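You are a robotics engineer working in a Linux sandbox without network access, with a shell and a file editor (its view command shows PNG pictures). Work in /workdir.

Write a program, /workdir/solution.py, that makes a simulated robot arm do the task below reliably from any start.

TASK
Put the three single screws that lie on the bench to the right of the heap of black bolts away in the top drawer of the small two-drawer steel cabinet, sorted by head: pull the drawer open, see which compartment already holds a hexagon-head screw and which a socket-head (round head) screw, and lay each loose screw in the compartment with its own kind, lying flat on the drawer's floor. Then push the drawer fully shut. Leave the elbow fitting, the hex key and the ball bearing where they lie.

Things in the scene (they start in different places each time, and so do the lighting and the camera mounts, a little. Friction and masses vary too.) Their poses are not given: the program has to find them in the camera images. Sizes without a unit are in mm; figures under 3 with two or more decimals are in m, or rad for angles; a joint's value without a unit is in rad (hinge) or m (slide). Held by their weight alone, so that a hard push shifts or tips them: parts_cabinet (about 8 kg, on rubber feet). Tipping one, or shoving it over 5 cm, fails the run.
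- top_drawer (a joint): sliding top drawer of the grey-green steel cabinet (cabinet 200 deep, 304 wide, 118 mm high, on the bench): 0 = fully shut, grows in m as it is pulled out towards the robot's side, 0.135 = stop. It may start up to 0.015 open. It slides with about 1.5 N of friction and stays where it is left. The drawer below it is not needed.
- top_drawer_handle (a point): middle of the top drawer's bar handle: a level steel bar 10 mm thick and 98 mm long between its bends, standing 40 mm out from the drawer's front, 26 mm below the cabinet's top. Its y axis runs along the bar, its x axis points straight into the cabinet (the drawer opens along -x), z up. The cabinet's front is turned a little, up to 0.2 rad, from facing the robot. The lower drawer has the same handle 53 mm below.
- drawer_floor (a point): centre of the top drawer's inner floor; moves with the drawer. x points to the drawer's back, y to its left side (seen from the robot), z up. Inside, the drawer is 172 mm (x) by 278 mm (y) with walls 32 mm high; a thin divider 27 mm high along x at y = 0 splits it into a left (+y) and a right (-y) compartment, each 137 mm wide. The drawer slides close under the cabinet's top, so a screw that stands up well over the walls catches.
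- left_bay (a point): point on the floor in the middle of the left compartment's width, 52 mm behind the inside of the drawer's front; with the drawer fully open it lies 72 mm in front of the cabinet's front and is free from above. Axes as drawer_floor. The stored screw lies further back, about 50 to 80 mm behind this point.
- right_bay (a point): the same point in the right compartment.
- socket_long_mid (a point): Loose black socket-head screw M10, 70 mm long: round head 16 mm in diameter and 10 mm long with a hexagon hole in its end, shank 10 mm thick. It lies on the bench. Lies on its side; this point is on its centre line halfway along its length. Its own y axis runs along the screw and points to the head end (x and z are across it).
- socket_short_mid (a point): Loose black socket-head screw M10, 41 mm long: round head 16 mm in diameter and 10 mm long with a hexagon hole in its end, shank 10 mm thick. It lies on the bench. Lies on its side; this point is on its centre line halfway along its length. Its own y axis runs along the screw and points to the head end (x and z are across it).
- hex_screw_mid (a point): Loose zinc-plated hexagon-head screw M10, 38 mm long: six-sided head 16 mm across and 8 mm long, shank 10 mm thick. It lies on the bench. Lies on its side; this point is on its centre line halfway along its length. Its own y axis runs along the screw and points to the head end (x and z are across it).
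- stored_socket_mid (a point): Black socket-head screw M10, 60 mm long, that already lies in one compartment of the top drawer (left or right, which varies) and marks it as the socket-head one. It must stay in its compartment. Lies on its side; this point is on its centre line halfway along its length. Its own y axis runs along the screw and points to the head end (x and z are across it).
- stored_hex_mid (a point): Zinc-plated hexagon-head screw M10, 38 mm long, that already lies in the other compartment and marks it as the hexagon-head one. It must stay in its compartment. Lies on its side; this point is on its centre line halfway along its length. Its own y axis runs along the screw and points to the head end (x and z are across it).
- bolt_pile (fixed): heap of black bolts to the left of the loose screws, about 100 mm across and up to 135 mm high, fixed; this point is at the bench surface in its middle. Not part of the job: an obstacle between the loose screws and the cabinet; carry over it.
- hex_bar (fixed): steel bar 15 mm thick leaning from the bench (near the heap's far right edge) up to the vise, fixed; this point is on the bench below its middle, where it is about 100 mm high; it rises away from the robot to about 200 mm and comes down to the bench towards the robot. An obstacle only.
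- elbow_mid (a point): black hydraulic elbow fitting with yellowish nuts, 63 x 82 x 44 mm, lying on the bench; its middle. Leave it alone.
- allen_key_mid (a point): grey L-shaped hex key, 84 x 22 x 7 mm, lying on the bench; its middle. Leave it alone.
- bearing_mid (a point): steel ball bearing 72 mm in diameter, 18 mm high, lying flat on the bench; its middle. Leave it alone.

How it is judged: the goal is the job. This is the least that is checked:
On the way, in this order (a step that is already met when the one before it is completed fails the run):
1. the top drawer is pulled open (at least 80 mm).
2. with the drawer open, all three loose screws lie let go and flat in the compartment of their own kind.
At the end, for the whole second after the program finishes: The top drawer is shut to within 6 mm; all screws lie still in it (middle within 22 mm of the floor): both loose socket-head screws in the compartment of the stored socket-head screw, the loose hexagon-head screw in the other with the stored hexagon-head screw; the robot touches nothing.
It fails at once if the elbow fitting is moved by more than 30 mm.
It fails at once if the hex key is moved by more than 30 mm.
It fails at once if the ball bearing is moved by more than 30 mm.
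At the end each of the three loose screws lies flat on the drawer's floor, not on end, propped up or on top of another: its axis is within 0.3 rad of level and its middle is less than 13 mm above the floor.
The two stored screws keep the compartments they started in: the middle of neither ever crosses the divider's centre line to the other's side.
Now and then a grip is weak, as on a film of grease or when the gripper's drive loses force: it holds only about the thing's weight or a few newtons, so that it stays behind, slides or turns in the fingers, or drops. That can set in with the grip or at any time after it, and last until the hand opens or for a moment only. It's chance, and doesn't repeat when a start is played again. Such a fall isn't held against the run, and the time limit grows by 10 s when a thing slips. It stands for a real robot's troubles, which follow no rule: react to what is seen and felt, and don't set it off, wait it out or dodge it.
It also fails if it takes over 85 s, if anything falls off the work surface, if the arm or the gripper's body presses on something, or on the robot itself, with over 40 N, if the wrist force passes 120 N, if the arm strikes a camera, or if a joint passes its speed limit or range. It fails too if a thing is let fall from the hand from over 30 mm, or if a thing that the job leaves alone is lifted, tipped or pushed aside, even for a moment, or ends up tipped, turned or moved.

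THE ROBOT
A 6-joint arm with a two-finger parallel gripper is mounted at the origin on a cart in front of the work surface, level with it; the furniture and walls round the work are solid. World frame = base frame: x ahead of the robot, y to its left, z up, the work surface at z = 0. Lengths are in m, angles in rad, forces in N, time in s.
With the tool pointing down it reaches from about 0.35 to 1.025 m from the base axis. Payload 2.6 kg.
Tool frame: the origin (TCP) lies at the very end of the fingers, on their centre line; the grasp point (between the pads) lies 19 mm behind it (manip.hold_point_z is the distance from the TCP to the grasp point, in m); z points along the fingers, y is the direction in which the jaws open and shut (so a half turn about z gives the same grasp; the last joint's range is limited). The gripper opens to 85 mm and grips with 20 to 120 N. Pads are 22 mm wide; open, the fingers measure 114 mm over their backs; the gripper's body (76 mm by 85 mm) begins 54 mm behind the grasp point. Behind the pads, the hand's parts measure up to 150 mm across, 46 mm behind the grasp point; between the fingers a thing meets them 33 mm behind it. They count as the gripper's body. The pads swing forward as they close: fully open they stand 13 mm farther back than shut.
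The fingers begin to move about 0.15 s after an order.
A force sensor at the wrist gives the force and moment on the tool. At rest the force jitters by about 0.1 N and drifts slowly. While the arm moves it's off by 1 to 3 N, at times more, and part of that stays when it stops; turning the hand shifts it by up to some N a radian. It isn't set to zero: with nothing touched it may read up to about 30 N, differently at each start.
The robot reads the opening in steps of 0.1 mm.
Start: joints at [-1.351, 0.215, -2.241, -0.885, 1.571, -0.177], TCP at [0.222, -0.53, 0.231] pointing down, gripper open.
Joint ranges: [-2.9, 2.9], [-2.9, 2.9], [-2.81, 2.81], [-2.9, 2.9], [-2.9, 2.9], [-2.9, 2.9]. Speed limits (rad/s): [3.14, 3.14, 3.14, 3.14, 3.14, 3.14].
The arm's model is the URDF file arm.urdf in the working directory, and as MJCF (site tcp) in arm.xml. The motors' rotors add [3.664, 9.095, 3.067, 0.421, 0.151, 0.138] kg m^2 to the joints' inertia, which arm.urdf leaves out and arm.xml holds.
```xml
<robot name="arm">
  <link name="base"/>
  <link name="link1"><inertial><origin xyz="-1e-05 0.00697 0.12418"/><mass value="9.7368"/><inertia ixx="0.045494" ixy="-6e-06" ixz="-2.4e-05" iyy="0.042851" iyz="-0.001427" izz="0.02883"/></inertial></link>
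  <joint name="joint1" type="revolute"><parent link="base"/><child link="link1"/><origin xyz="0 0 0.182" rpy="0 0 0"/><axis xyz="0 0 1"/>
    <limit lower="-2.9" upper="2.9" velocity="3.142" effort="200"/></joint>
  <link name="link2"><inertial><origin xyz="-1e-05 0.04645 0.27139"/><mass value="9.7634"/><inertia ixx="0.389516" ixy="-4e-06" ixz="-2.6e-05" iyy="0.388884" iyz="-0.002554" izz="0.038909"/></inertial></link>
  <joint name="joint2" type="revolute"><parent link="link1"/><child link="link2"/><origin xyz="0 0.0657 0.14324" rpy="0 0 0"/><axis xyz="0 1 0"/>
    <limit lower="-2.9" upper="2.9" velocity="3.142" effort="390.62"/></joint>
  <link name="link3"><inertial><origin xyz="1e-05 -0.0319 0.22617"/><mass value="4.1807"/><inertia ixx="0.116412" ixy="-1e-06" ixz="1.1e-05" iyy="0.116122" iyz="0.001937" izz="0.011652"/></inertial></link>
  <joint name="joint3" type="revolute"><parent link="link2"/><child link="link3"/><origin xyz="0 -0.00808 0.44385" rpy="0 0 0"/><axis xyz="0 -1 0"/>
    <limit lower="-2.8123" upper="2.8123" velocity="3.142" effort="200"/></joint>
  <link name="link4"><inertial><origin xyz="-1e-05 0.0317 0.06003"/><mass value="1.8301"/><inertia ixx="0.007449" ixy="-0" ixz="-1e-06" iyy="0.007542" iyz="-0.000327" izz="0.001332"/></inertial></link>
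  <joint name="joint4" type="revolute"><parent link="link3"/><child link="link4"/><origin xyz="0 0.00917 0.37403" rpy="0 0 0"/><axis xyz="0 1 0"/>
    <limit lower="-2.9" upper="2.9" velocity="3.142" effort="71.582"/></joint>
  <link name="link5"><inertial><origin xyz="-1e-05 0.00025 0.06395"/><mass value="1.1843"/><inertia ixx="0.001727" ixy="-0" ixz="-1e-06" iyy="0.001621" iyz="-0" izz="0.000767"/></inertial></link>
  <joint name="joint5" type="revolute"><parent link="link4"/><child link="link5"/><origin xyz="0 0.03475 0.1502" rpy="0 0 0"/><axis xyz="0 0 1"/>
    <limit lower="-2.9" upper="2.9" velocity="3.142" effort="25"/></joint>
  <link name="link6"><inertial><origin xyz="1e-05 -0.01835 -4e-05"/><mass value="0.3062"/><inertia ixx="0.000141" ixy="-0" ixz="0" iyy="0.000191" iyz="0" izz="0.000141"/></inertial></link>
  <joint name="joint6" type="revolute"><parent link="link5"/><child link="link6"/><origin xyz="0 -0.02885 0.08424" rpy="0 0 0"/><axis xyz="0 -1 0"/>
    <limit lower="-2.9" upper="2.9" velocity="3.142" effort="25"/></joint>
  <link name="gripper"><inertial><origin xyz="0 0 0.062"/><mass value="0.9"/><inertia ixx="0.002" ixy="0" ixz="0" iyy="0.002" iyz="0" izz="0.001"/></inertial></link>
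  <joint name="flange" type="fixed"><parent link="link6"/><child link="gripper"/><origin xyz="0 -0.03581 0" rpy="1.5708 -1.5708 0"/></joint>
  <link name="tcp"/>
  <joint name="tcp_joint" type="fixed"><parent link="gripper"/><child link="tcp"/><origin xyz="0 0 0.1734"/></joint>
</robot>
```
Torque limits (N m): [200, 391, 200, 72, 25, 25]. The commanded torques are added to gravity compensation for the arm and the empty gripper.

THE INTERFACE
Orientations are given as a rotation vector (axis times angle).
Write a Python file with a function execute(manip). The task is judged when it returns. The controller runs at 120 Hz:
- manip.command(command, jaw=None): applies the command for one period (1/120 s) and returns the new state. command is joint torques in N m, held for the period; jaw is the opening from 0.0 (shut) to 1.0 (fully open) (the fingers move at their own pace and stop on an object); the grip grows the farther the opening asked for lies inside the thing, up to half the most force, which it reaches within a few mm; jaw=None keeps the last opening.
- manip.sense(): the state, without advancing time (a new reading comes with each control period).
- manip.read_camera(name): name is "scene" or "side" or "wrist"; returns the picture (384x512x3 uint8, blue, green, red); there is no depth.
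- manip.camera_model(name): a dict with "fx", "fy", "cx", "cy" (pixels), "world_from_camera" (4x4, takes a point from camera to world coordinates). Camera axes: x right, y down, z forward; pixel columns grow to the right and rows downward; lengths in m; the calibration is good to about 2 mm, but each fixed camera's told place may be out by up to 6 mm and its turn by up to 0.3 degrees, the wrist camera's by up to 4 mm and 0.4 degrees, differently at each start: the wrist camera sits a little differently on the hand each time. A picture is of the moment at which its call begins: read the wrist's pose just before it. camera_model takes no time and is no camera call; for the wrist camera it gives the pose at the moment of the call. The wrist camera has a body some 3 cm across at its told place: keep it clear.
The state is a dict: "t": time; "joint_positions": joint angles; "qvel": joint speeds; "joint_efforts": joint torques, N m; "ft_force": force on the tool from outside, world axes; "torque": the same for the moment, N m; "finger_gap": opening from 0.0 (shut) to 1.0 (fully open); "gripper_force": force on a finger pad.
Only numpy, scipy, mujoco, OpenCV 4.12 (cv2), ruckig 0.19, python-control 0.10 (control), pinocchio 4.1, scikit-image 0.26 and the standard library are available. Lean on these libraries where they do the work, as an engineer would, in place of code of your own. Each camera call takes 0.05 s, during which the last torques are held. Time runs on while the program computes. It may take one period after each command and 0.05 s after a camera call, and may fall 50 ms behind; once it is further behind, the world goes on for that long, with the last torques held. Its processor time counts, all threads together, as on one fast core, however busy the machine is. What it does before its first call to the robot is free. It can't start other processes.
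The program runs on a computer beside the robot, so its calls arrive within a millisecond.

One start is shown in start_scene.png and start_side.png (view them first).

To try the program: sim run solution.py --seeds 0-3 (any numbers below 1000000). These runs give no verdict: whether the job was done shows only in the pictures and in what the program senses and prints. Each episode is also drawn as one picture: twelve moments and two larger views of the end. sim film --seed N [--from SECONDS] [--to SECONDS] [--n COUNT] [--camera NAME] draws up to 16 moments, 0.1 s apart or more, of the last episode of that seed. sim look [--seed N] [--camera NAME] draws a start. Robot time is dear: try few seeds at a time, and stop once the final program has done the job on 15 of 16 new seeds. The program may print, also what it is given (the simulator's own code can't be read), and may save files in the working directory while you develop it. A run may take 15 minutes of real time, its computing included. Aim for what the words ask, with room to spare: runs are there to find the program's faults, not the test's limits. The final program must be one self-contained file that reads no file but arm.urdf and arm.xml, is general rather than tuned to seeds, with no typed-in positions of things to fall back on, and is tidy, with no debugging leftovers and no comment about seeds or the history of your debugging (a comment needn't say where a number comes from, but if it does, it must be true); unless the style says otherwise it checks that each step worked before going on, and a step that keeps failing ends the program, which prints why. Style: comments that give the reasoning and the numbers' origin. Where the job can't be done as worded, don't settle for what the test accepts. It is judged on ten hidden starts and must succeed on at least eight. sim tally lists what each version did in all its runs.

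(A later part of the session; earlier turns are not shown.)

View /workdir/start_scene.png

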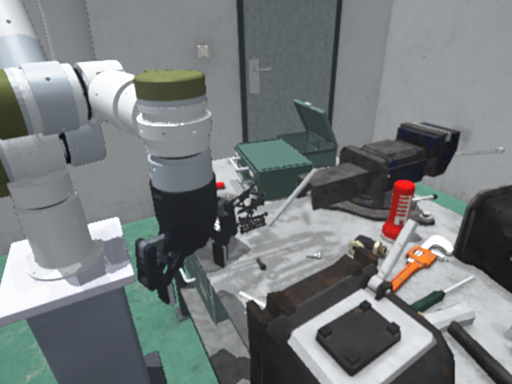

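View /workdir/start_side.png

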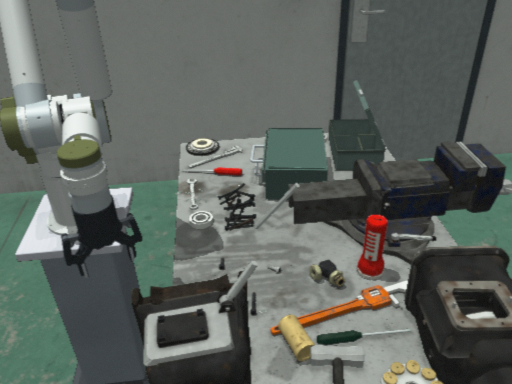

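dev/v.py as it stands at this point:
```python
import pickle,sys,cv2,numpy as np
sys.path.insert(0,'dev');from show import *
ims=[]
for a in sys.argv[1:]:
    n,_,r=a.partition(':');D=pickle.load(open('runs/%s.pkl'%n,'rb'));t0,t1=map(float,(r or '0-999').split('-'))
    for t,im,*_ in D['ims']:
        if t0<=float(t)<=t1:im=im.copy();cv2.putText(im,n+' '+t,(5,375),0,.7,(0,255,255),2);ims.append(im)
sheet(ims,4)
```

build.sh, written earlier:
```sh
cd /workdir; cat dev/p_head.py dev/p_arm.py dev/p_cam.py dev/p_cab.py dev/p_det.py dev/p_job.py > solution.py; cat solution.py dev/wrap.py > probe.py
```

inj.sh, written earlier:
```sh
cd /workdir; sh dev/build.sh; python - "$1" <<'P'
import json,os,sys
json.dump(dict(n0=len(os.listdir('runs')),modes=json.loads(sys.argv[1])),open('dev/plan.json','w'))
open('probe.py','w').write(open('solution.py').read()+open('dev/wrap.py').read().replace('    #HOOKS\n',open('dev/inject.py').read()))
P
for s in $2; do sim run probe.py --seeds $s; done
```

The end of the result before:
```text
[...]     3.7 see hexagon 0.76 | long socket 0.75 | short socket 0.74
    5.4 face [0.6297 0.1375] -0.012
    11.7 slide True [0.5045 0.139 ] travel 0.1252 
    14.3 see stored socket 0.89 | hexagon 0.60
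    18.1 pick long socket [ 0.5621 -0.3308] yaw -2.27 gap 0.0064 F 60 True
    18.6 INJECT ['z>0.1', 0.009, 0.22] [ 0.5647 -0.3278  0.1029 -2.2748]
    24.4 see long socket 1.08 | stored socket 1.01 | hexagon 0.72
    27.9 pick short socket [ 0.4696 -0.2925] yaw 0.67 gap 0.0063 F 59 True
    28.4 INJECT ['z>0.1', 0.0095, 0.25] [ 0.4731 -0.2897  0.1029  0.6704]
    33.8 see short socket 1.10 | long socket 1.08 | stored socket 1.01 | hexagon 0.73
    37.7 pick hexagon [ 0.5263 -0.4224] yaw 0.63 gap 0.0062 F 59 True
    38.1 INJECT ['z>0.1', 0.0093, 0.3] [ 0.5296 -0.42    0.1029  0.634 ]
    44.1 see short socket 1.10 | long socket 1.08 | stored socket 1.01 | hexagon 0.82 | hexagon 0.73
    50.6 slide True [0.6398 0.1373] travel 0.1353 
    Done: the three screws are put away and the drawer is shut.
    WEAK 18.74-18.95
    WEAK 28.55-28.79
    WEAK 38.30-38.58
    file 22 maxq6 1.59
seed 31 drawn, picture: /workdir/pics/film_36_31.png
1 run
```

```bash
cd /workdir; cat >> dev/inject.py <<'E'
    _place2=Job.place
    def place2(s,sc,off,hw):
        d=mode.pop('tilt_'+sc.name[:3],0)
        if d:
            a=s.arm;x,z=(STROKE-.0125,.118) if hw<0 else (.010+.0125,.0985)
            y=s.side[sc.black]*.02 if hw<0 else s.side[sc.black]*.07
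            a.move(*s.by_air((*s.face.to_world((x,y)),z+.005,s.face.angle)));a.set_gap(.0085);a.wait(.3)
            a.move(a.shifted(z=z-d),speed=.03);a.set_gap(GRIP_GAP);a.wait(.3);print(T(),'tilted',hw,a.gap);a.move(a.shifted(hw*.005*heading(s.face.angle)));s.look(a.shifted(z=.15))
        return _place2(s,sc,off,hw)
    Job.place=place2
E
sh dev/inj.sh '[{"tilt_lon":0.02,"tilt_sho":0.012,"tilt_hex":0.016}]' "31"; python dev/v.py 23:18-99
```

View /workdir/pics/z.png

```text
seed 31: stopped at 21.81 s: the force at the wrist passed 120 N (21.81 s, 0.37 s of it while the program computed)
  peaks (forces smoothed over 0.04 s; joint_speed as a share of its limit): {'wrist_N': 120.38, 'joint_speed': 0.55}
  printed:
    MODE {'tilt_lon': 0.02, 'tilt_sho': 0.012, 'tilt_hex': 0.016}
    3.7 see hexagon 0.76 | long socket 0.75 | short socket 0.74
    5.4 face [0.6297 0.1375] -0.012
    11.7 slide True [0.5045 0.139 ] travel 0.1252 
    14.4 see stored socket 0.90 | hexagon 0.61
    18.1 pick long socket [ 0.5764 -0.3141] yaw -2.27 gap 0.0064 F 59 True
    WEAK 21.15-21.59
    file 23 maxq6 1.63
seed 31 drawn, picture: /workdir/pics/film_37_31.png
1 run
Traceback (most recent call last):
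  File "/workdir/dev/v.py", line 8, in <module>
    sheet(ims,4)
    ~~~~~^^^^^^^
  File "/workdir/dev/show.py", line 5, in sheet
    o=np.vstack([np.hstack(ims[i:i+cols]) for i in range(0,len(ims),cols)])
ValueError: need at least one array to concatenate
```

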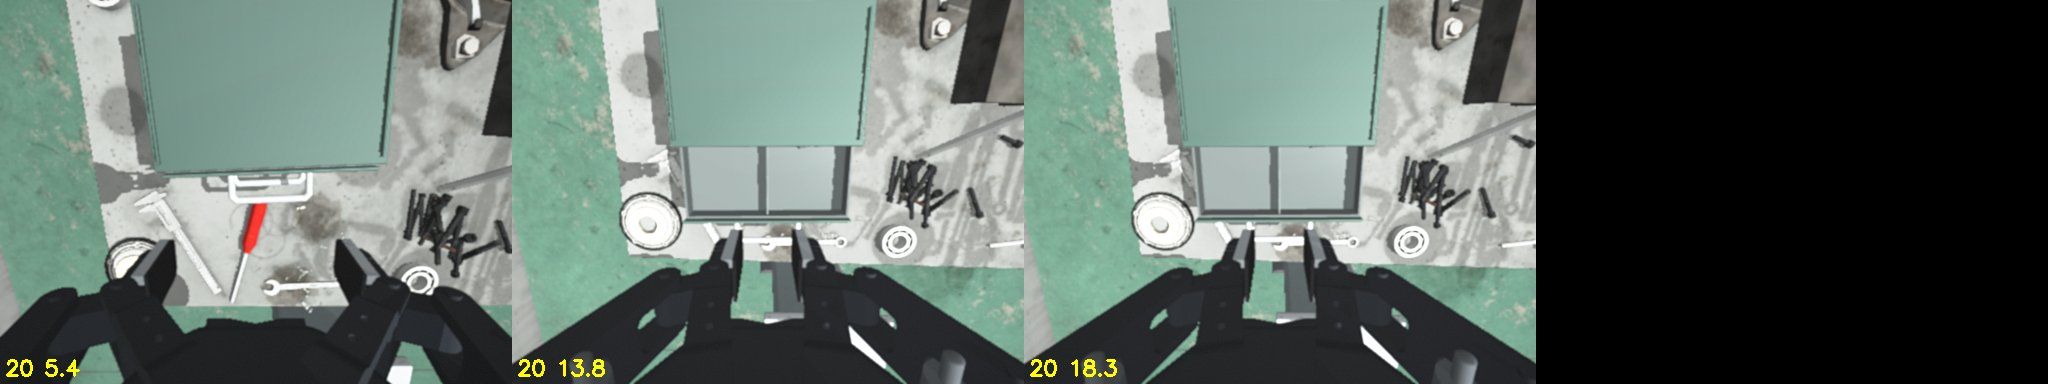

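```bash
cd /workdir; sed -i 's/(STROKE-.0125,.118) if hw<0 else (.010+.0125,.0985)/(STROKE-.021,.118) if hw<0 else (.010+.021,.0985)/; s/a.move(a.shifted(z=z-d),speed=.03)/a.feel(a.shifted(z=z-d),UP,20,.02)/' dev/inject.py; sh dev/inj.sh '[{"tilt_lon":0.024}]' "31"; python dev/v.py 24:18-36
```

View /workdir/pics/z.png

```text
seed 31: ran (58.14 s, 0.97 s of it while the program computed)
  peaks (forces smoothed over 0.04 s; joint_speed as a share of its limit): {'wrist_N': 13.55, 'joint_speed': 0.55}
  printed:
    MODE {'tilt_lon': 0.024}
    3.7 see hexagon 0.76 | long socket 0.75 | short socket 0.74
    5.4 face [0.6297 0.1375] -0.012
    11.7 slide True [0.5045 0.139 ] travel 0.1252 
    14.3 see stored socket 0.90 | hexagon 0.61
    18.1 pick long socket [ 0.5764 -0.3141] yaw -2.27 gap 0.0064 F 59 True
    23.2 tilted -1.0 0.006963231850117096
    26.2 CONTACT [ 0.5553  0.0423  0.0844 -0.012 ] target z 0.0683
    26.7 CONTACT [ 0.556   0.0423  0.0826 -0.012 ] target z 0.0792
    29.8 see long socket 1.09 | stored socket 1.01 | hexagon 0.72
    33.4 pick short socket [ 0.4586 -0.3012] yaw 0.67 gap 0.0070 F 59 True
    39.2 see short socket 1.10 | long socket 1.09 | stored socket 1.01 | hexagon 0.73
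    43.1 pick hexagon [ 0.5151 -0.4307] yaw 0.63 gap 0.0070 F 59 True
    49.5 see short socket 1.10 | long socket 1.09 | stored socket 1.02 | hexagon 0.83 | hexagon 0.73
    56.1 slide True [0.6398 0.1373] travel 0.1353 
    Done: the three screws are put away and the drawer is shut.
    WEAK 21.10-23.05
    WEAK 26.39-27.73
    WEAK 36.62-37.13
    WEAK 43.28-47.43
    file 24 maxq6 1.63
seed 31 drawn, picture: /workdir/pics/film_38_31.png
1 run
```

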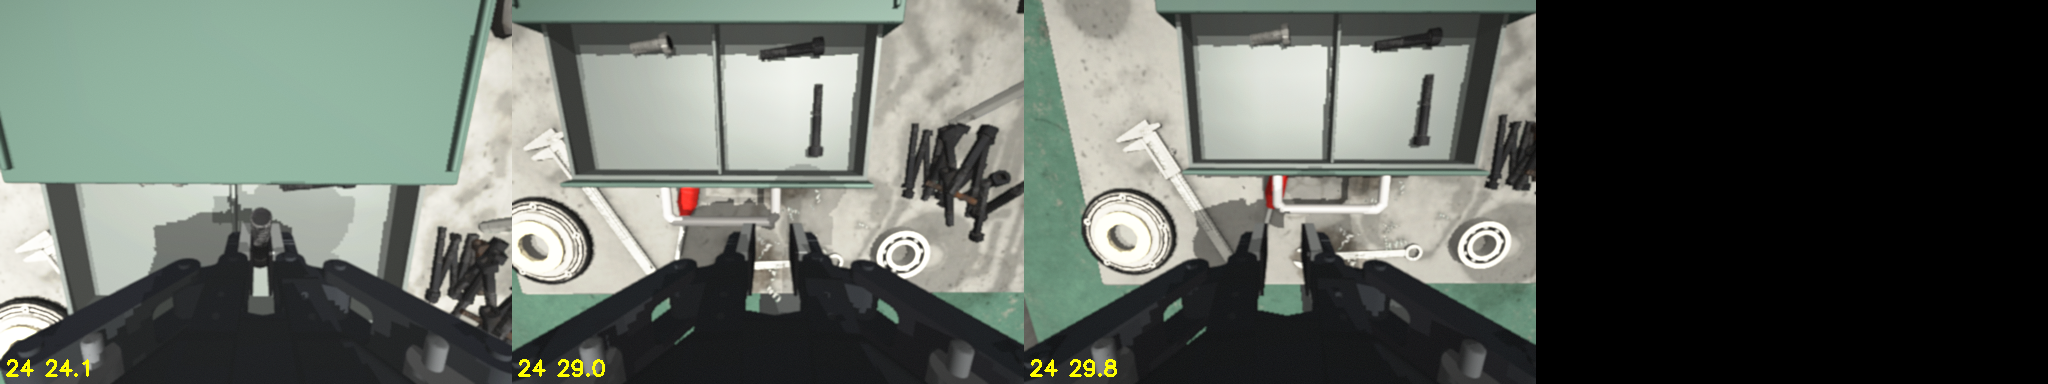

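```bash
cd /workdir; sh dev/build.sh; sed -n 1,330p solution.py
```

```bash
cd /workdir; sed -n 330,600p solution.py; awk 'length>120{print FILENAME": "FNR}' solution.py; wc solution.py
```

```text
"""Sort three loose screws into the cabinet's top drawer and shut it.

All measuring is done with the wrist camera. Its mount is first calibrated on the marks of the
bench; pictures are then redrawn as plans of a known height, in which sizes are true.
Touch confirms what was seen: the opening tells what is between the fingers, and the wrist
force finds the drawer's end stops and anything in the way.
"""
import cv2
import mujoco
import numpy as np
from ruckig import ControlInterface, InputParameter, OutputParameter, Result, Ruckig, Synchronization
from scipy.optimize import least_squares
from scipy.spatial.transform import Rotation

cv2.setNumThreads(1)  # processor time is counted over all threads

# ---------------------------------------------------------------- the arm

DT = 1 / 120
JAW_SPAN = 0.085
# Joint friction (N m, N m s/rad), fitted to logged free moves. Joint 5 hardly turns with
# the tool pointing down; it is given the values of joint 6, which has the same torque limit.
DRY_FRICTION = np.array([8.36, 21.65, 9.41, 3.95, 1.06, 1.06])
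VISCOUS_FRICTION = np.array([4.05, 15.4, 3.97, 1.14, 0.41, 0.41])
# The joints are springy (the arm rings at about 6.5 Hz), with angles read behind the spring
# and speeds at the motor. So the fast loop is closed on the motor's speed alone, and the
# angle only steers it slowly.
BANDWIDTH = 32.0  # rad/s, motor loop
POSITION_GAIN = 6.0  # 1/s, angle loop
# At the shortest radius used, 0.4 m, these add up to 2.7 rad/s on joint 6 (limit 3.14).
TRAVEL_SPEED, TURN_SPEED = 0.42, 1.65
GIVE = 0.0002  # m/s per N of side load when guided
WRIST_RANGE = 2.75  # joint 6 stops at 2.9


class Failure(Exception):
    """A step that cannot be completed; the text says why."""


def heading(angle):
    return np.array([np.cos(angle), np.sin(angle)])


def wrap(angle):
    return (angle + np.pi) % (2 * np.pi) - np.pi


class Arm:
    """Moves the tool, always pointing down, through poses (x, y, z, yaw).

    yaw is the direction of the tool's x axis: along the pads, towards the wrist camera.
    """

    def __init__(self, manip):
        self.manip = manip
        self.model = mujoco.MjModel.from_xml_path("arm.xml")
        self.model.opt.gravity[:] = 0  # the robot adds gravity compensation itself
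        self.data = mujoco.MjData(self.model)
        self.state = manip.sense()
        self.q_ref = self.state["joint_positions"].copy()
        self.qd_ref = np.zeros(6)
        self.motor_lag = np.zeros(6)
        self.jaw = 1.0
        self.give = np.zeros(3)
        self.force = self.state["ft_force"].copy()
        tool = self.tool_frame()
        self.pose = np.r_[tool[:3, 3], np.arctan2(tool[1, 0], tool[0, 0])]
        # The start is only roughly upright; that lean is faded out over the first half second.
        self.lean = Rotation.from_matrix(tool[:3, :3] @ self.upright(self.pose[3]).T).as_rotvec()
        self.ticks = 0

    @staticmethod
    def upright(yaw):
        c, s = np.cos(yaw), np.sin(yaw)
        return np.array([[c, s, 0], [s, -c, 0], [0, 0, -1.0]])

    @property
    def gap(self):
        return self.state["finger_gap"] * JAW_SPAN

    def tool_frame(self, q=None):
        self.data.qpos[:] = self.state["joint_positions"] if q is None else q
        mujoco.mj_kinematics(self.model, self.data)
        frame = np.eye(4)
        frame[:3, :3] = self.data.site_xmat[0].reshape(3, 3)
        frame[:3, 3] = self.data.site_xpos[0]
        return frame

    def step(self, pose, velocity=(0, 0, 0, 0)):
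        """One control period of tracking, with inertia and friction fed forward."""
        wanted = self.upright(pose[3])
        self.ticks += 1
        if self.ticks < 60:
            fade = 0.5 + 0.5 * np.cos(np.pi * self.ticks / 60)
            wanted = Rotation.from_rotvec(self.lean * fade).as_matrix() @ wanted
        jac = np.zeros((6, 6))
        for _ in range(2):  # Newton steps from the last solution, at most 4 mm away
            tool = self.tool_frame(self.q_ref)
            turn = wanted @ tool[:3, :3].T
            turn = 0.5 * (turn - turn.T)
            mujoco.mj_comPos(self.model, self.data)
            mujoco.mj_jacSite(self.model, self.data, jac[:3], jac[3:], 0)
            miss = np.r_[pose[:3] + self.give - tool[:3, 3], turn[2, 1], turn[0, 2], turn[1, 0]]
            self.q_ref = self.q_ref + np.linalg.solve(jac, miss)
        qd_ref = np.linalg.solve(jac, np.r_[velocity[:3], 0, 0, velocity[3]])
        qdd_ref = (qd_ref - self.qd_ref) / DT
        self.qd_ref, self.pose = qd_ref, np.array(pose)

        q, qd = self.state["joint_positions"], self.state["qvel"]
        qd_wanted = qd_ref + POSITION_GAIN * (self.q_ref - q)
        self.motor_lag = np.clip(self.motor_lag + (qd_wanted - qd) * DT, -0.01, 0.01)
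        self.data.qpos[:], self.data.qvel[:] = q, qd
        self.data.qacc[:] = qdd_ref + BANDWIDTH**2 * self.motor_lag + 1.7 * BANDWIDTH * (qd_wanted - qd)
        mujoco.mj_inverse(self.model, self.data)
        # Cancel a little less than all of the friction, so the rest keeps a joint from hunting.
        friction = 0.9 * DRY_FRICTION * np.tanh(qd_wanted / 0.006) + VISCOUS_FRICTION * qd_ref
        torque = self.data.qfrc_inverse + friction
        self.state = self.manip.command(torque, self.jaw)
        self.force += 0.4 * (self.state["ft_force"] - self.force)

    def wait(self, seconds):
        for _ in range(round(seconds / DT)):
            self.step(self.pose)

    def move(self, *poses, speed=TRAVEL_SPEED, accel=1.6, until=None):
        """Go through the poses in straight lines, rounding each corner by some 3 cm.

        As soon as until() holds the tool stops, and True is returned.
        """
        planner, now, nxt = Ruckig(4, DT), InputParameter(4), OutputParameter(4)
        now.current_position = self.pose.tolist()
        now.synchronization = Synchronization.Phase
        now.max_acceleration = [accel] * 3 + [6.0]
        now.max_jerk = [6.5 * accel] * 3 + [60.0]  # a ramp as long as one swing does not ring the arm

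        def advance():
            result = planner.update(now, nxt)
            nxt.pass_to_input(now)
            self.step(np.array(nxt.new_position), np.array(nxt.new_velocity))
            return result == Result.Working

        for index, pose in enumerate(poses):
            pose = np.array(pose, float)
            leg = pose[:3] - self.pose[:3]
            # Ruckig limits each axis alone; scale so that the limit holds along the line.
            share = max(np.abs(leg).max() / (np.linalg.norm(leg) + 1e-9), 0.57)
            now.max_velocity = [speed * share] * 3 + [TURN_SPEED]
            now.target_position = pose.tolist()
            while advance():
                if until is not None and until():
                    if speed > 0.1:  # too fast to stop dead
                        now.control_interface = ControlInterface.Velocity
                        while advance():
                            pass
                    self.qd_ref = np.zeros(6)
                    return True
                left = np.abs(pose - self.pose)
                if index < len(poses) - 1 and left[:3].max() < 0.03 and left[3] < 0.3:
                    break
        return False

    def feel(self, pose, direction, limit, speed, accel=0.6, guided=False):
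        """Move slowly until the tool feels `limit` N along `direction`; True if it did.

        `guided` lets the tool yield across that direction, to follow a guide that it holds on to.
        """
        self.wait(0.05)
        rest = self.force.copy()  # the sensor has no zero of its own

        def touched():
            load = self.force - rest
            if guided:
                self.give += GIVE * DT * (load - (load @ direction) * direction)
            return load @ direction > limit

        stopped = self.move(pose, speed=speed, accel=accel, until=touched)
        self.pose[:3] += self.give
        self.give = np.zeros(3)
        return stopped

    @staticmethod
    def reachable_yaw(xy, yaw):
        """The turn of `yaw` that joint 6 can give at xy, or None. The wrist sits 101.5 mm to the
        side of the arm's plane, and joint 6 stands at joint 1 less the yaw."""
        shoulder = np.arctan2(xy[1], xy[0]) - np.arcsin(0.1015 / np.hypot(*xy))
        turn = wrap(yaw - shoulder)
        return shoulder + turn if abs(turn) < WRIST_RANGE else None

    def shifted(self, xy=(0, 0), z=None):
        return np.r_[self.pose[:2] + xy, self.pose[2] if z is None else z, self.pose[3]]

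    def set_gap(self, gap):
        """Order an opening without waiting for it."""
        self.jaw = gap / JAW_SPAN

    def await_fingers(self):
        """Wait for the 0.15 s the fingers take to react, then until they stand still."""
        self.wait(0.22)
        for _ in range(20):
            before = self.gap
            self.wait(0.06)
            if abs(self.gap - before) < 0.00025:
                break


# ---------------------------------------------------------------- the wrist camera

class Frame:
    """A level frame: origin (x, y) and the direction of its x axis."""

    def __init__(self, origin, angle=0.0):
        self.origin, self.angle = np.array(origin, float), angle
        self.axes = np.c_[heading(angle), heading(angle + np.pi / 2)]

    def to_world(self, xy):
        return self.origin + np.asarray(xy) @ self.axes.T

    def to_local(self, xy):
        return (np.asarray(xy) - self.origin) @ self.axes


def transform(matrix, points):
    points = np.asarray(points, float)
    return cv2.perspectiveTransform(points.reshape(-1, 1, 2), matrix).reshape(points.shape)


class View:
    """One wrist picture and the camera's pose at that moment."""

    def __init__(self, image, model):
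        self.image = image
        self.told_pose = model["world_from_camera"]
        self.lens = np.array([[model["fx"], 0, model["cx"]], [0, model["fy"], model["cy"]], [0, 0, 1]])
        self.correct(np.zeros(6))

    def correct(self, mount_error):
        """Apply the mount's error: a shift and a rotation vector in the camera's axes."""
        error = np.eye(4)
        error[:3, 3] = mount_error[:3]
        error[:3, :3] = cv2.Rodrigues(np.array(mount_error[3:]))[0]
        self.pose = self.told_pose @ error

    def pixel_from_plane(self, z):
        p = self.lens @ np.linalg.inv(self.pose)[:3]
        return np.c_[p[:, 0], p[:, 1], p[:, 2] * z + p[:, 3]]

    def plan(self, z, frame, half_size, scale):
        """Redraw the picture as a true-to-scale plan of the level plane at height z.

        Columns run along the frame's x, rows along its y. Returns the plan, where it is valid
        (inside the picture and clear of the fingers), and the map from its pixels to the world.
        """
        size = tuple(int(2 * h / scale) + 1 for h in half_size)
        to_world = np.eye(3)
        to_world[:2, :2] = frame.axes * scale
        to_world[:2, 2] = frame.to_world(-np.array(half_size))
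        warp = self.pixel_from_plane(z) @ to_world
        plan = cv2.warpPerspective(self.image, warp, size, borderMode=cv2.BORDER_REPLICATE,
                                   flags=cv2.INTER_LINEAR | cv2.WARP_INVERSE_MAP)
        clear = np.zeros(self.image.shape[:2], np.uint8)
        clear[:FINGER_ROW] = 1
        valid = cv2.warpPerspective(clear, warp, size, flags=cv2.INTER_NEAREST | cv2.WARP_INVERSE_MAP)
        return plan, valid, to_world


FINGER_ROW = 220  # the fingertips never reach above this row of the picture


def log_grey(image):
    """On a log scale a contrast is the same in full light and in shadow."""
    return np.log(cv2.cvtColor(image, cv2.COLOR_BGR2GRAY).astype(np.float32) + 10)


def calibrate(views, area):
    """Find the camera mount's error: with it, marks on the bench fall on the same spot in all views."""
    plans = []
    for view in views:
        plan, valid, to_world = view.plan(0.0, area, (0.16, 0.16), 0.001)
        grey = log_grey(plan)
        detail = cv2.GaussianBlur(grey, (0, 0), 1.0) - cv2.GaussianBlur(grey, (0, 0), 6)
        plans.append(((128 + 127 * np.tanh(8 * detail)).astype(np.uint8),
                      cv2.erode(valid, np.ones((21, 21), np.uint8))))
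    pairs = []
    for i in range(len(views)):
        for j in range(i):
            (a, valid_a), (b, valid_b) = plans[i], plans[j]
            marks = cv2.goodFeaturesToTrack(a, 150, 0.01, 14, mask=valid_a & valid_b, blockSize=9)
            if marks is None:
                continue
            found, ok, mismatch = cv2.calcOpticalFlowPyrLK(a, b, marks, None, winSize=(21, 21), maxLevel=2)
            good = (ok.ravel() == 1) & (mismatch.ravel() < 9)
            if good.any():
                pairs.append([(k, transform(views[k].pixel_from_plane(0.0) @ to_world, points[good, 0]))
                              for k, points in ((i, marks), (j, found))])
    if sum(len(pair[0][1]) for pair in pairs) < 30:
        raise Failure("too few marks on the bench to calibrate the wrist camera")
    tolerance = np.array([0.004] * 3 + [np.radians(0.4)] * 3)  # as stated for the mount

    def misfit(x):
        for view in views:
            view.correct(x * tolerance)
        back = [np.linalg.inv(view.pixel_from_plane(0.0)) for view in views]
        gaps = [transform(back[i], a) - transform(back[j], b) for (i, a), (j, b) in pairs]
        return np.r_[np.concatenate(gaps).ravel() / 0.0004, x]

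    # Shadows and things that stand above the bench give false matches: hence the robust losses.
    fit = least_squares(misfit, np.zeros(6), loss="soft_l1", max_nfev=12)
    fit = least_squares(misfit, fit.x, loss="cauchy", max_nfev=12)
    misfit(fit.x)  # leaves the views corrected
    return fit.x * tolerance


# ---------------------------------------------------------------- finding the cabinet

CABINET_TOP, CABINET_WIDTH = 0.118, 0.304
# The drawer, in the Frame at the middle of its face.
STROKE = 0.135
HANDLE_X = -0.0405  # 40 mm out; erring outwards, closing fingers draw the drawer, not shove the cabinet
HANDLE_Z = CABINET_TOP - 0.026 - 0.011  # fingertips 11 mm below the bar's middle
FLOOR_Z = 0.0665  # measured by touching the floor
INSIDE_FRONT, INSIDE_SIDE = 0.011, 0.139  # the bays lie 52 mm behind the one, 72 mm before the cabinet


def find_drawer_front(view):
    """From a view straight down on the cabinet's front: the Frame at the middle of the top
    drawer's face, x pointing into the cabinet."""
    plan, valid, to_world = view.plan(CABINET_TOP - 0.003, Frame(view.pose[:2, 3]), (0.2, 0.3), 0.001)
    plan = cv2.GaussianBlur(plan.astype(np.float32), (0, 0), 1.0)
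    # The paint has 15 to 25 % more green than red, in sun or shade; the bench has under 3 %.
    green = np.clip((plan[..., 1] - plan[..., 2]) / (plan[..., 1] + 10), 0.03, 0.13)
```

```text
    green = np.clip((plan[..., 1] - plan[..., 2]) / (plan[..., 1] + 10), 0.03, 0.13)
    green = cv2.morphologyEx(green, cv2.MORPH_CLOSE, np.ones((17, 17)))  # shut the drawer's gap
    slope = np.dstack([cv2.Sobel(green, cv2.CV_32F, 1, 0), cv2.Sobel(green, cv2.CV_32F, 0, 1)]) / 0.8
    rows, cols = np.nonzero((np.hypot(slope[..., 0], slope[..., 1]) > 0.08)
                            & (cv2.erode(valid, np.ones((5, 5))) > 0))
    points, slope = transform(to_world, np.c_[cols, rows]), slope[rows, cols]

    def profile(direction, sense):
        """Length of edge, in mm, that turns green along sense * direction, per mm along direction."""
        place = np.round(points @ direction * 1000).astype(int) + 1000
        votes = np.bincount(place, np.maximum(sense * slope @ direction, 0), 2500)
        return np.convolve(votes, [0.5, 1, 1, 1, 0.5], "same")

    angle = max(np.arange(-0.3, 0.3, 0.004), key=lambda a: profile(heading(a), 1).max())
    front, across = profile(heading(angle), 1), heading(angle + np.pi / 2)
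    width = round(CABINET_WIDTH * 1000)
    sides = profile(across, 1)[:-width] + profile(across, -1)[width:]
    if front.max() < 150 or sides.max() < 40:
        return None
    # A drawer that stands out makes an edge of its own ahead of the cabinet's; take the first.
    first = np.argmax(front > 150)
    origin = (first + front[first:first + 5].argmax() - 1000) * heading(angle)
    origin += (sides.argmax() + width / 2 - 1000) * across
    return Frame(origin / 1000, angle)


# ---------------------------------------------------------------- finding screws

# name: (length, head's length, is it black); all have a 10 mm shank and a 16 mm head
SCREWS = {"long socket": (0.070, 0.010, True), "short socket": (0.041, 0.010, True),
          "hexagon": (0.038, 0.008, False), "stored socket": (0.060, 0.010, True)}
LOOSE = ("long socket", "short socket", "hexagon")
AXIS_HEIGHT = 0.0065  # a lying screw's axis slopes from 8 mm at the head to 5 mm at the tip
# Outline scores: screws reach 0.6 and more, other things seldom over 0.55.
MATCH, SURE_MATCH = 0.55, 0.6


class Screw:
    """A lying screw: its middle, and the direction in which its head points."""

    def __init__(self, name, middle, angle, score=0.0):
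        self.name, self.middle, self.angle, self.score = name, np.array(middle), angle, score
        self.length, self.head, self.black = SCREWS[name]

    def spine(self):
        """Points along the axis, from tip to head."""
        return self.middle + np.outer(np.linspace(-0.5, 0.5, 15) * self.length, heading(self.angle))

    def distance(self, points):
        return np.linalg.norm(self.spine()[:, None] - np.reshape(points, (-1, 2)), axis=2).min()


def outline(name, core=False):
    """Points (complex, mm, head towards +x) on a screw's outline, outward normals and weights.

    `core` draws it smaller, round the bright middle that zinc shows inside a shaded rim.
    """
    length, head, _ = SCREWS[name]
    end, neck = 500 * length, 500 * length - 1000 * head
    shank, rim, inset = (3.8, 6.2, 0.8) if core else (5, 8, 0)
    rows = [(inset - end, y * shank, -1, 0, 0.04) for y in (-0.5, 0, 0.5)]
    rows += [(end - inset, y * rim, 1, 0, 0.03) for y in (-0.6, -0.2, 0.2, 0.6)]
    for side in (-1, 1):
        rows += [(x, shank * side, 0, side, 0.024) for x in np.linspace(2 - end, neck - 3, 10)]
        rows += [(x, rim * side, 0, side, 0.036) for x in np.linspace(neck + 2, end - 2.5, 3)]
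        rows += [(neck, (shank + 2) * side, -1, 0, 0.032)]
    rows = np.array(rows)
    return rows[:, 0] + 1j * rows[:, 1], rows[:, 2] + 1j * rows[:, 3], rows[:, 4]


class Survey:
    """Several views of one level floor, laid over each other as plans of 1 mm a pixel."""

    def __init__(self, views, floor, frame, half_size):
        self.frame = frame
        self.plans, self.valids, maps = zip(*(v.plan(floor + AXIS_HEIGHT, frame, half_size, 0.001) for v in views))
        self.to_world = maps[0]
        self.greys = [log_grey(plan) for plan in self.plans]
        # The arm's shadow falls elsewhere in each view; the brightest value at each spot is free of it.
        self.grey = np.max(np.multiply(self.greys, self.valids), axis=0)
        self.seen = cv2.erode(np.max(self.valids, axis=0), np.ones((7, 7)))
        self.free = self.seen.copy()  # seen, and not taken by a screw already found
        self.screws = []

    def mean(self, layers):
        return np.sum(np.multiply(layers, self.valids), axis=0) / np.maximum(np.sum(self.valids, axis=0), 1)

    def edges(self, layers, knee):
        """Gradients (complex), levelled off above `knee` per mm. They then count by direction more
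        than by strength, so that only a whole outline scores well."""
        slopes = []
        for layer in layers:
            layer = cv2.GaussianBlur(layer, (0, 0), 0.8)
            slopes.append((cv2.Sobel(layer, -1, 1, 0) + 1j * cv2.Sobel(layer, -1, 0, 1)) / 8)
        return self.free * self.mean([slope / (np.abs(slope) + knee) for slope in slopes])

    def sample(self, layer, screw, along, across):
        """A layer's values on a grid given in mm from the screw's middle."""
        grid = np.stack(np.meshgrid(along, across), axis=-1) / 1000
        at = transform(np.linalg.inv(self.to_world), Frame(screw.middle, screw.angle).to_world(grid))
        return cv2.remap(layer, at.astype(np.float32), None, cv2.INTER_LINEAR, borderMode=cv2.BORDER_REPLICATE)

    def match(self, edges, candidates, names, bonus=lambda screw: 0, core=False):
        """Try each named screw, head either way, on each candidate, and keep the good matches."""
        def rank(screw):
            # A short outline also fits the head end of a long screw: ask that the dark ends at the tip.
            if not screw.black:
                return screw.score
            beyond, shank = (self.sample(self.grey, screw, -500 * screw.length + way * np.arange(2, 9), [-2, 0, 2])
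                             for way in (-1, 1))
            return screw.score + np.clip(beyond.mean() - shank.mean(), 0, 0.3)

        field = np.dstack([edges.real, edges.imag]).astype(np.float32)
        matches = []
        for spot, axis in candidates:
            fits = []
            for name in names:
                for start in (axis, axis + np.pi):
                    score, middle, angle = fit_outline(field, outline(name, core), spot, start)
                    screw = Screw(name, transform(self.to_world, [middle.real, middle.imag]),
                                  angle + self.frame.angle)
                    screw.score = score + bonus(screw)
                    fits.append(screw)
            matches.append(max(fits, key=rank))
        for screw in sorted(matches, key=rank, reverse=True):
            # A doubtful black match may be the shadow of the zinc screw, and must not hide it.
            rivals = [s for s in self.screws if s.black == screw.black or s.score > SURE_MATCH]
            if screw.score < MATCH or any(rival.distance(screw.middle) < 0.008 for rival in rivals):
                continue
            self.screws.append(screw)
            if screw.score > SURE_MATCH:
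                ends = transform(np.linalg.inv(self.to_world), screw.spine()[[0, -1]]).round().astype(int)
                cv2.line(self.free, tuple(ends[0]), tuple(ends[1]), 0, 19)


class BenchSurvey(Survey):
    def __init__(self, views, frame, half_size):
        # With a margin, so that a longer thing cut off by the border does not pass for a screw.
        super().__init__(views, 0.0, frame, np.add(half_size, 0.045))
        self.area = np.pad(np.ones(np.subtract(self.free.shape, 90), bool), 45)
        # Things are sharp, the bench's marks blurred. Shadows' edges go by taking the least of all views.
        bands = [cv2.GaussianBlur(g, (0, 0), 0.8) - cv2.GaussianBlur(g, (0, 0), 2) for g in self.greys]
        self.detail = np.min([np.where(valid, np.sqrt(cv2.GaussianBlur(band**2, (0, 0), 2)), 1)
                              for band, valid in zip(bands, self.valids)], axis=0)

    def find_screws(self):
        sharp = (self.detail > 0.015) & self.area
        self.match(self.edges(self.greys, 0.05), bar_candidates(self.grey, self.free * sharp, 12), LOOSE[:2])
        # Zinc is hardly brighter than the bench's pale stripes, so sharpness has to help.
        shine = self.grey + 8 * np.minimum(self.detail, 0.04)
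        self.match(-self.edges(self.greys, 0.025), bar_candidates(-shine, self.free * sharp, 20), LOOSE[2:],
                   self.zinc_bonus, core=True)
        return sorted(self.screws, key=lambda s: -s.score)

    def zinc_bonus(self, screw):
        """Evidence besides the outline: the thing is sharp, widest at the head, and ends where a
        screw would (the hex key is as bright, but goes on)."""
        sharp = self.sample(self.detail, screw, np.arange(-16, 17, 4), [-4, 0, 4]).mean()
        head, tip = (self.sample(self.detail, screw, side * np.arange(11, 20, 2), [-9, -7, 7, 9]).mean()
                     for side in (1, -1))
        ridges, peaks = [], []
        for along in (np.arange(-16, 17, 2), np.arange(24, 38, 2), -np.arange(24, 38, 2)):
            section = self.sample(self.grey, screw, along, np.arange(-12, 13, 1.5)).mean(axis=1)
            ridges.append((section[4:-4] - np.maximum(section[:-8], section[8:])).max())
            peaks.append(section[4:-4].max())
        goes_on = any(ridge > 0.6 * ridges[0] or (ridge > 0.2 * ridges[0] and peak > peaks[0] - 0.02)
                      for ridge, peak in zip(ridges[1:], peaks[1:]))
        goes_on |= not self.sample(self.seen, screw, [-34, 34], [0]).all()  # or may do so, unseen
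        return 0.3 * min(sharp / 0.025 - 1, 0.3) + 0.2 * (head - tip) / (head + tip + 1e-6) - 0.35 * goes_on


class DrawerSurvey(Survey):
    """The drawer's floor is 2 to 4 % greener than the screws, in light and shade alike, which
    gives whole silhouettes where brightness would not."""

    def __init__(self, views, face):
        super().__init__(views, FLOOR_Z, Frame(face.to_world((0.09, 0)), face.angle), (0.1, 0.15))
        self.tints = []
        x, y = np.meshgrid(np.arange(self.free.shape[1]) / 1000 - 0.01, np.arange(self.free.shape[0]) / 1000 - 0.15)
        for view, plan, valid in zip(views, self.plans, self.valids):
            blue, green, red = cv2.split(np.log(cv2.GaussianBlur(plan.astype(np.float32), (0, 0), 0.8) + 10))
            tint = green - (blue + red) / 2
            self.tints.append(20 * (tint - np.median(tint)))
            # Leave out what the cabinet's top hides from this view.
            camera_x, camera_z = face.to_local(view.pose[:2, 3])[0], view.pose[2, 3]
            reach = (STROKE - camera_x) * (camera_z - FLOOR_Z - AXIS_HEIGHT) / (camera_z - CABINET_TOP)
            valid[x > camera_x + reach - 0.004] = 0
        self.inside = (x > INSIDE_FRONT + 0.003) & (np.abs(y) > 0.005) & (np.abs(y) < INSIDE_SIDE - 0.004)
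        self.inside &= np.max(self.valids, axis=0) > 0
        self.tint = self.mean(self.tints).astype(np.float32)

    def find_screws(self, expected):
        """Black screws by brightness, zinc ones by tint. Each has to show in the other cue as well,
        which rules out strips of shadow and the colour banding of the smooth floor. Less is asked
        of a match at an `expected` screw, one seen earlier or felt being laid down."""
        def credit(screw):
            return 0.12 * any(old.name == screw.name and np.linalg.norm(old.middle - screw.middle) < 0.008
                              and abs(np.sin(old.angle - screw.angle)) < 0.3 for old in expected)

        def dip(layer, screw):
            left, centre, right = self.sample(layer, screw, np.arange(-16, 17, 2), [-10, 0, 10])
            return np.median((left + right) / 2 - centre)

        def looks_black(screw):
            # A clear dip in both makes up for the edges lost where screws touch.
            lesser = min(dip(self.tint, screw), dip(self.grey, screw))
            return min(lesser - 0.2, 0.16) + credit(screw) if lesser > 0.1 else -1

        def looks_zinc(screw):
            spread = np.ptp(self.sample(self.grey, screw, np.arange(-16, 17, 2), np.arange(-8, 9)), axis=0)
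            if np.median(spread) < 0.05 or dip(self.grey, screw) > 0.3:
                return -1
            return min(dip(self.tint, screw) - 0.2, 0.05) + credit(screw)

        spots = [spot for layer in (self.tint, self.grey) for spot in bar_candidates(layer, self.inside, 14)]
        self.match(self.edges(self.greys, 0.05), spots, [name for name in SCREWS if SCREWS[name][2]],
                   looks_black)
        self.match(self.edges(self.tints, 0.03), bar_candidates(self.tint, self.inside * self.free, 12),
                   ["hexagon"], looks_zinc, core=True)
        return sorted(self.screws, key=lambda s: -s.score)


def bar_candidates(grey, valid, count):
    """Places (as complex pixels) and directions of shank-wide bars darker than both their sides."""
    small = cv2.GaussianBlur(grey.astype(np.float32), (0, 0), 1.5)[::2, ::2]
    angles = np.arange(16) * np.pi / 16
    responses = []
    for angle in angles:
        kernel = np.zeros((15, 15), np.float32)
        reach = np.round(7 * heading(angle)).astype(int)
        cv2.line(kernel, tuple(7 - reach), tuple(7 + reach), 1.0)
        bar = cv2.filter2D(small, -1, kernel / kernel.sum())
        sides = [cv2.warpAffine(bar, np.c_[np.eye(2), step * heading(angle + np.pi / 2)], bar.shape[::-1],
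                                borderMode=cv2.BORDER_REPLICATE) for step in (-4.5, 4.5)]
        responses.append(np.minimum(*sides) - bar)
    best = np.max(responses, axis=0) * valid[::2, ::2]
    for _ in range(count):
        _, peak, _, (col, row) = cv2.minMaxLoc(best)
        if peak < 0.03:
            return
        yield 2 * complex(col, row), angles[np.argmax([r[row, col] for r in responses])]
        cv2.circle(best, (col, row), 7, 0, -1)


def fit_outline(field, shape, spot, axis):
    """Slide and turn a screw's outline about a candidate, coarsely then finely."""
    points, normals, weights = shape

    def search(middle, angle, along, across, turns):
        a, b, t = (grid.ravel() for grid in np.meshgrid(along, across, turns))
        middles, angles = middle + (a + 1j * b) * np.exp(1j * angle), angle + t
        at = middles[:, None] + np.outer(np.exp(1j * angles), points)
        seen = cv2.remap(field, at.real.astype(np.float32), at.imag.astype(np.float32), cv2.INTER_LINEAR)
        normal = np.outer(np.exp(1j * angles), normals)
        scores = (seen[..., 0] * normal.real + seen[..., 1] * normal.imag) @ weights
        best = scores.argmax()
        return scores[best], middles[best], angles[best]

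    reach = points.real.max() - 5
    _, middle, angle = search(spot, axis, np.arange(-reach, reach + 1, 2), np.arange(-4.5, 5, 1.5),
                              np.linspace(-0.28, 0.28, 9))
    fine = np.linspace(-1.5, 1.5, 5)
    return search(middle, angle, fine, fine, fine / 30)


# ---------------------------------------------------------------- the job

UP = np.array([0, 0, 1.0])
# Where the camera is aimed: the clear bench to the right of the heap, and the stretch left of it.
# The first three poses differ in turn and place, as the calibration needs.
SCREW_AREA, SCREW_AREA_SIZE = Frame((0.53, -0.365)), (0.13, 0.14)
  946  5889 48572 solution.py
```

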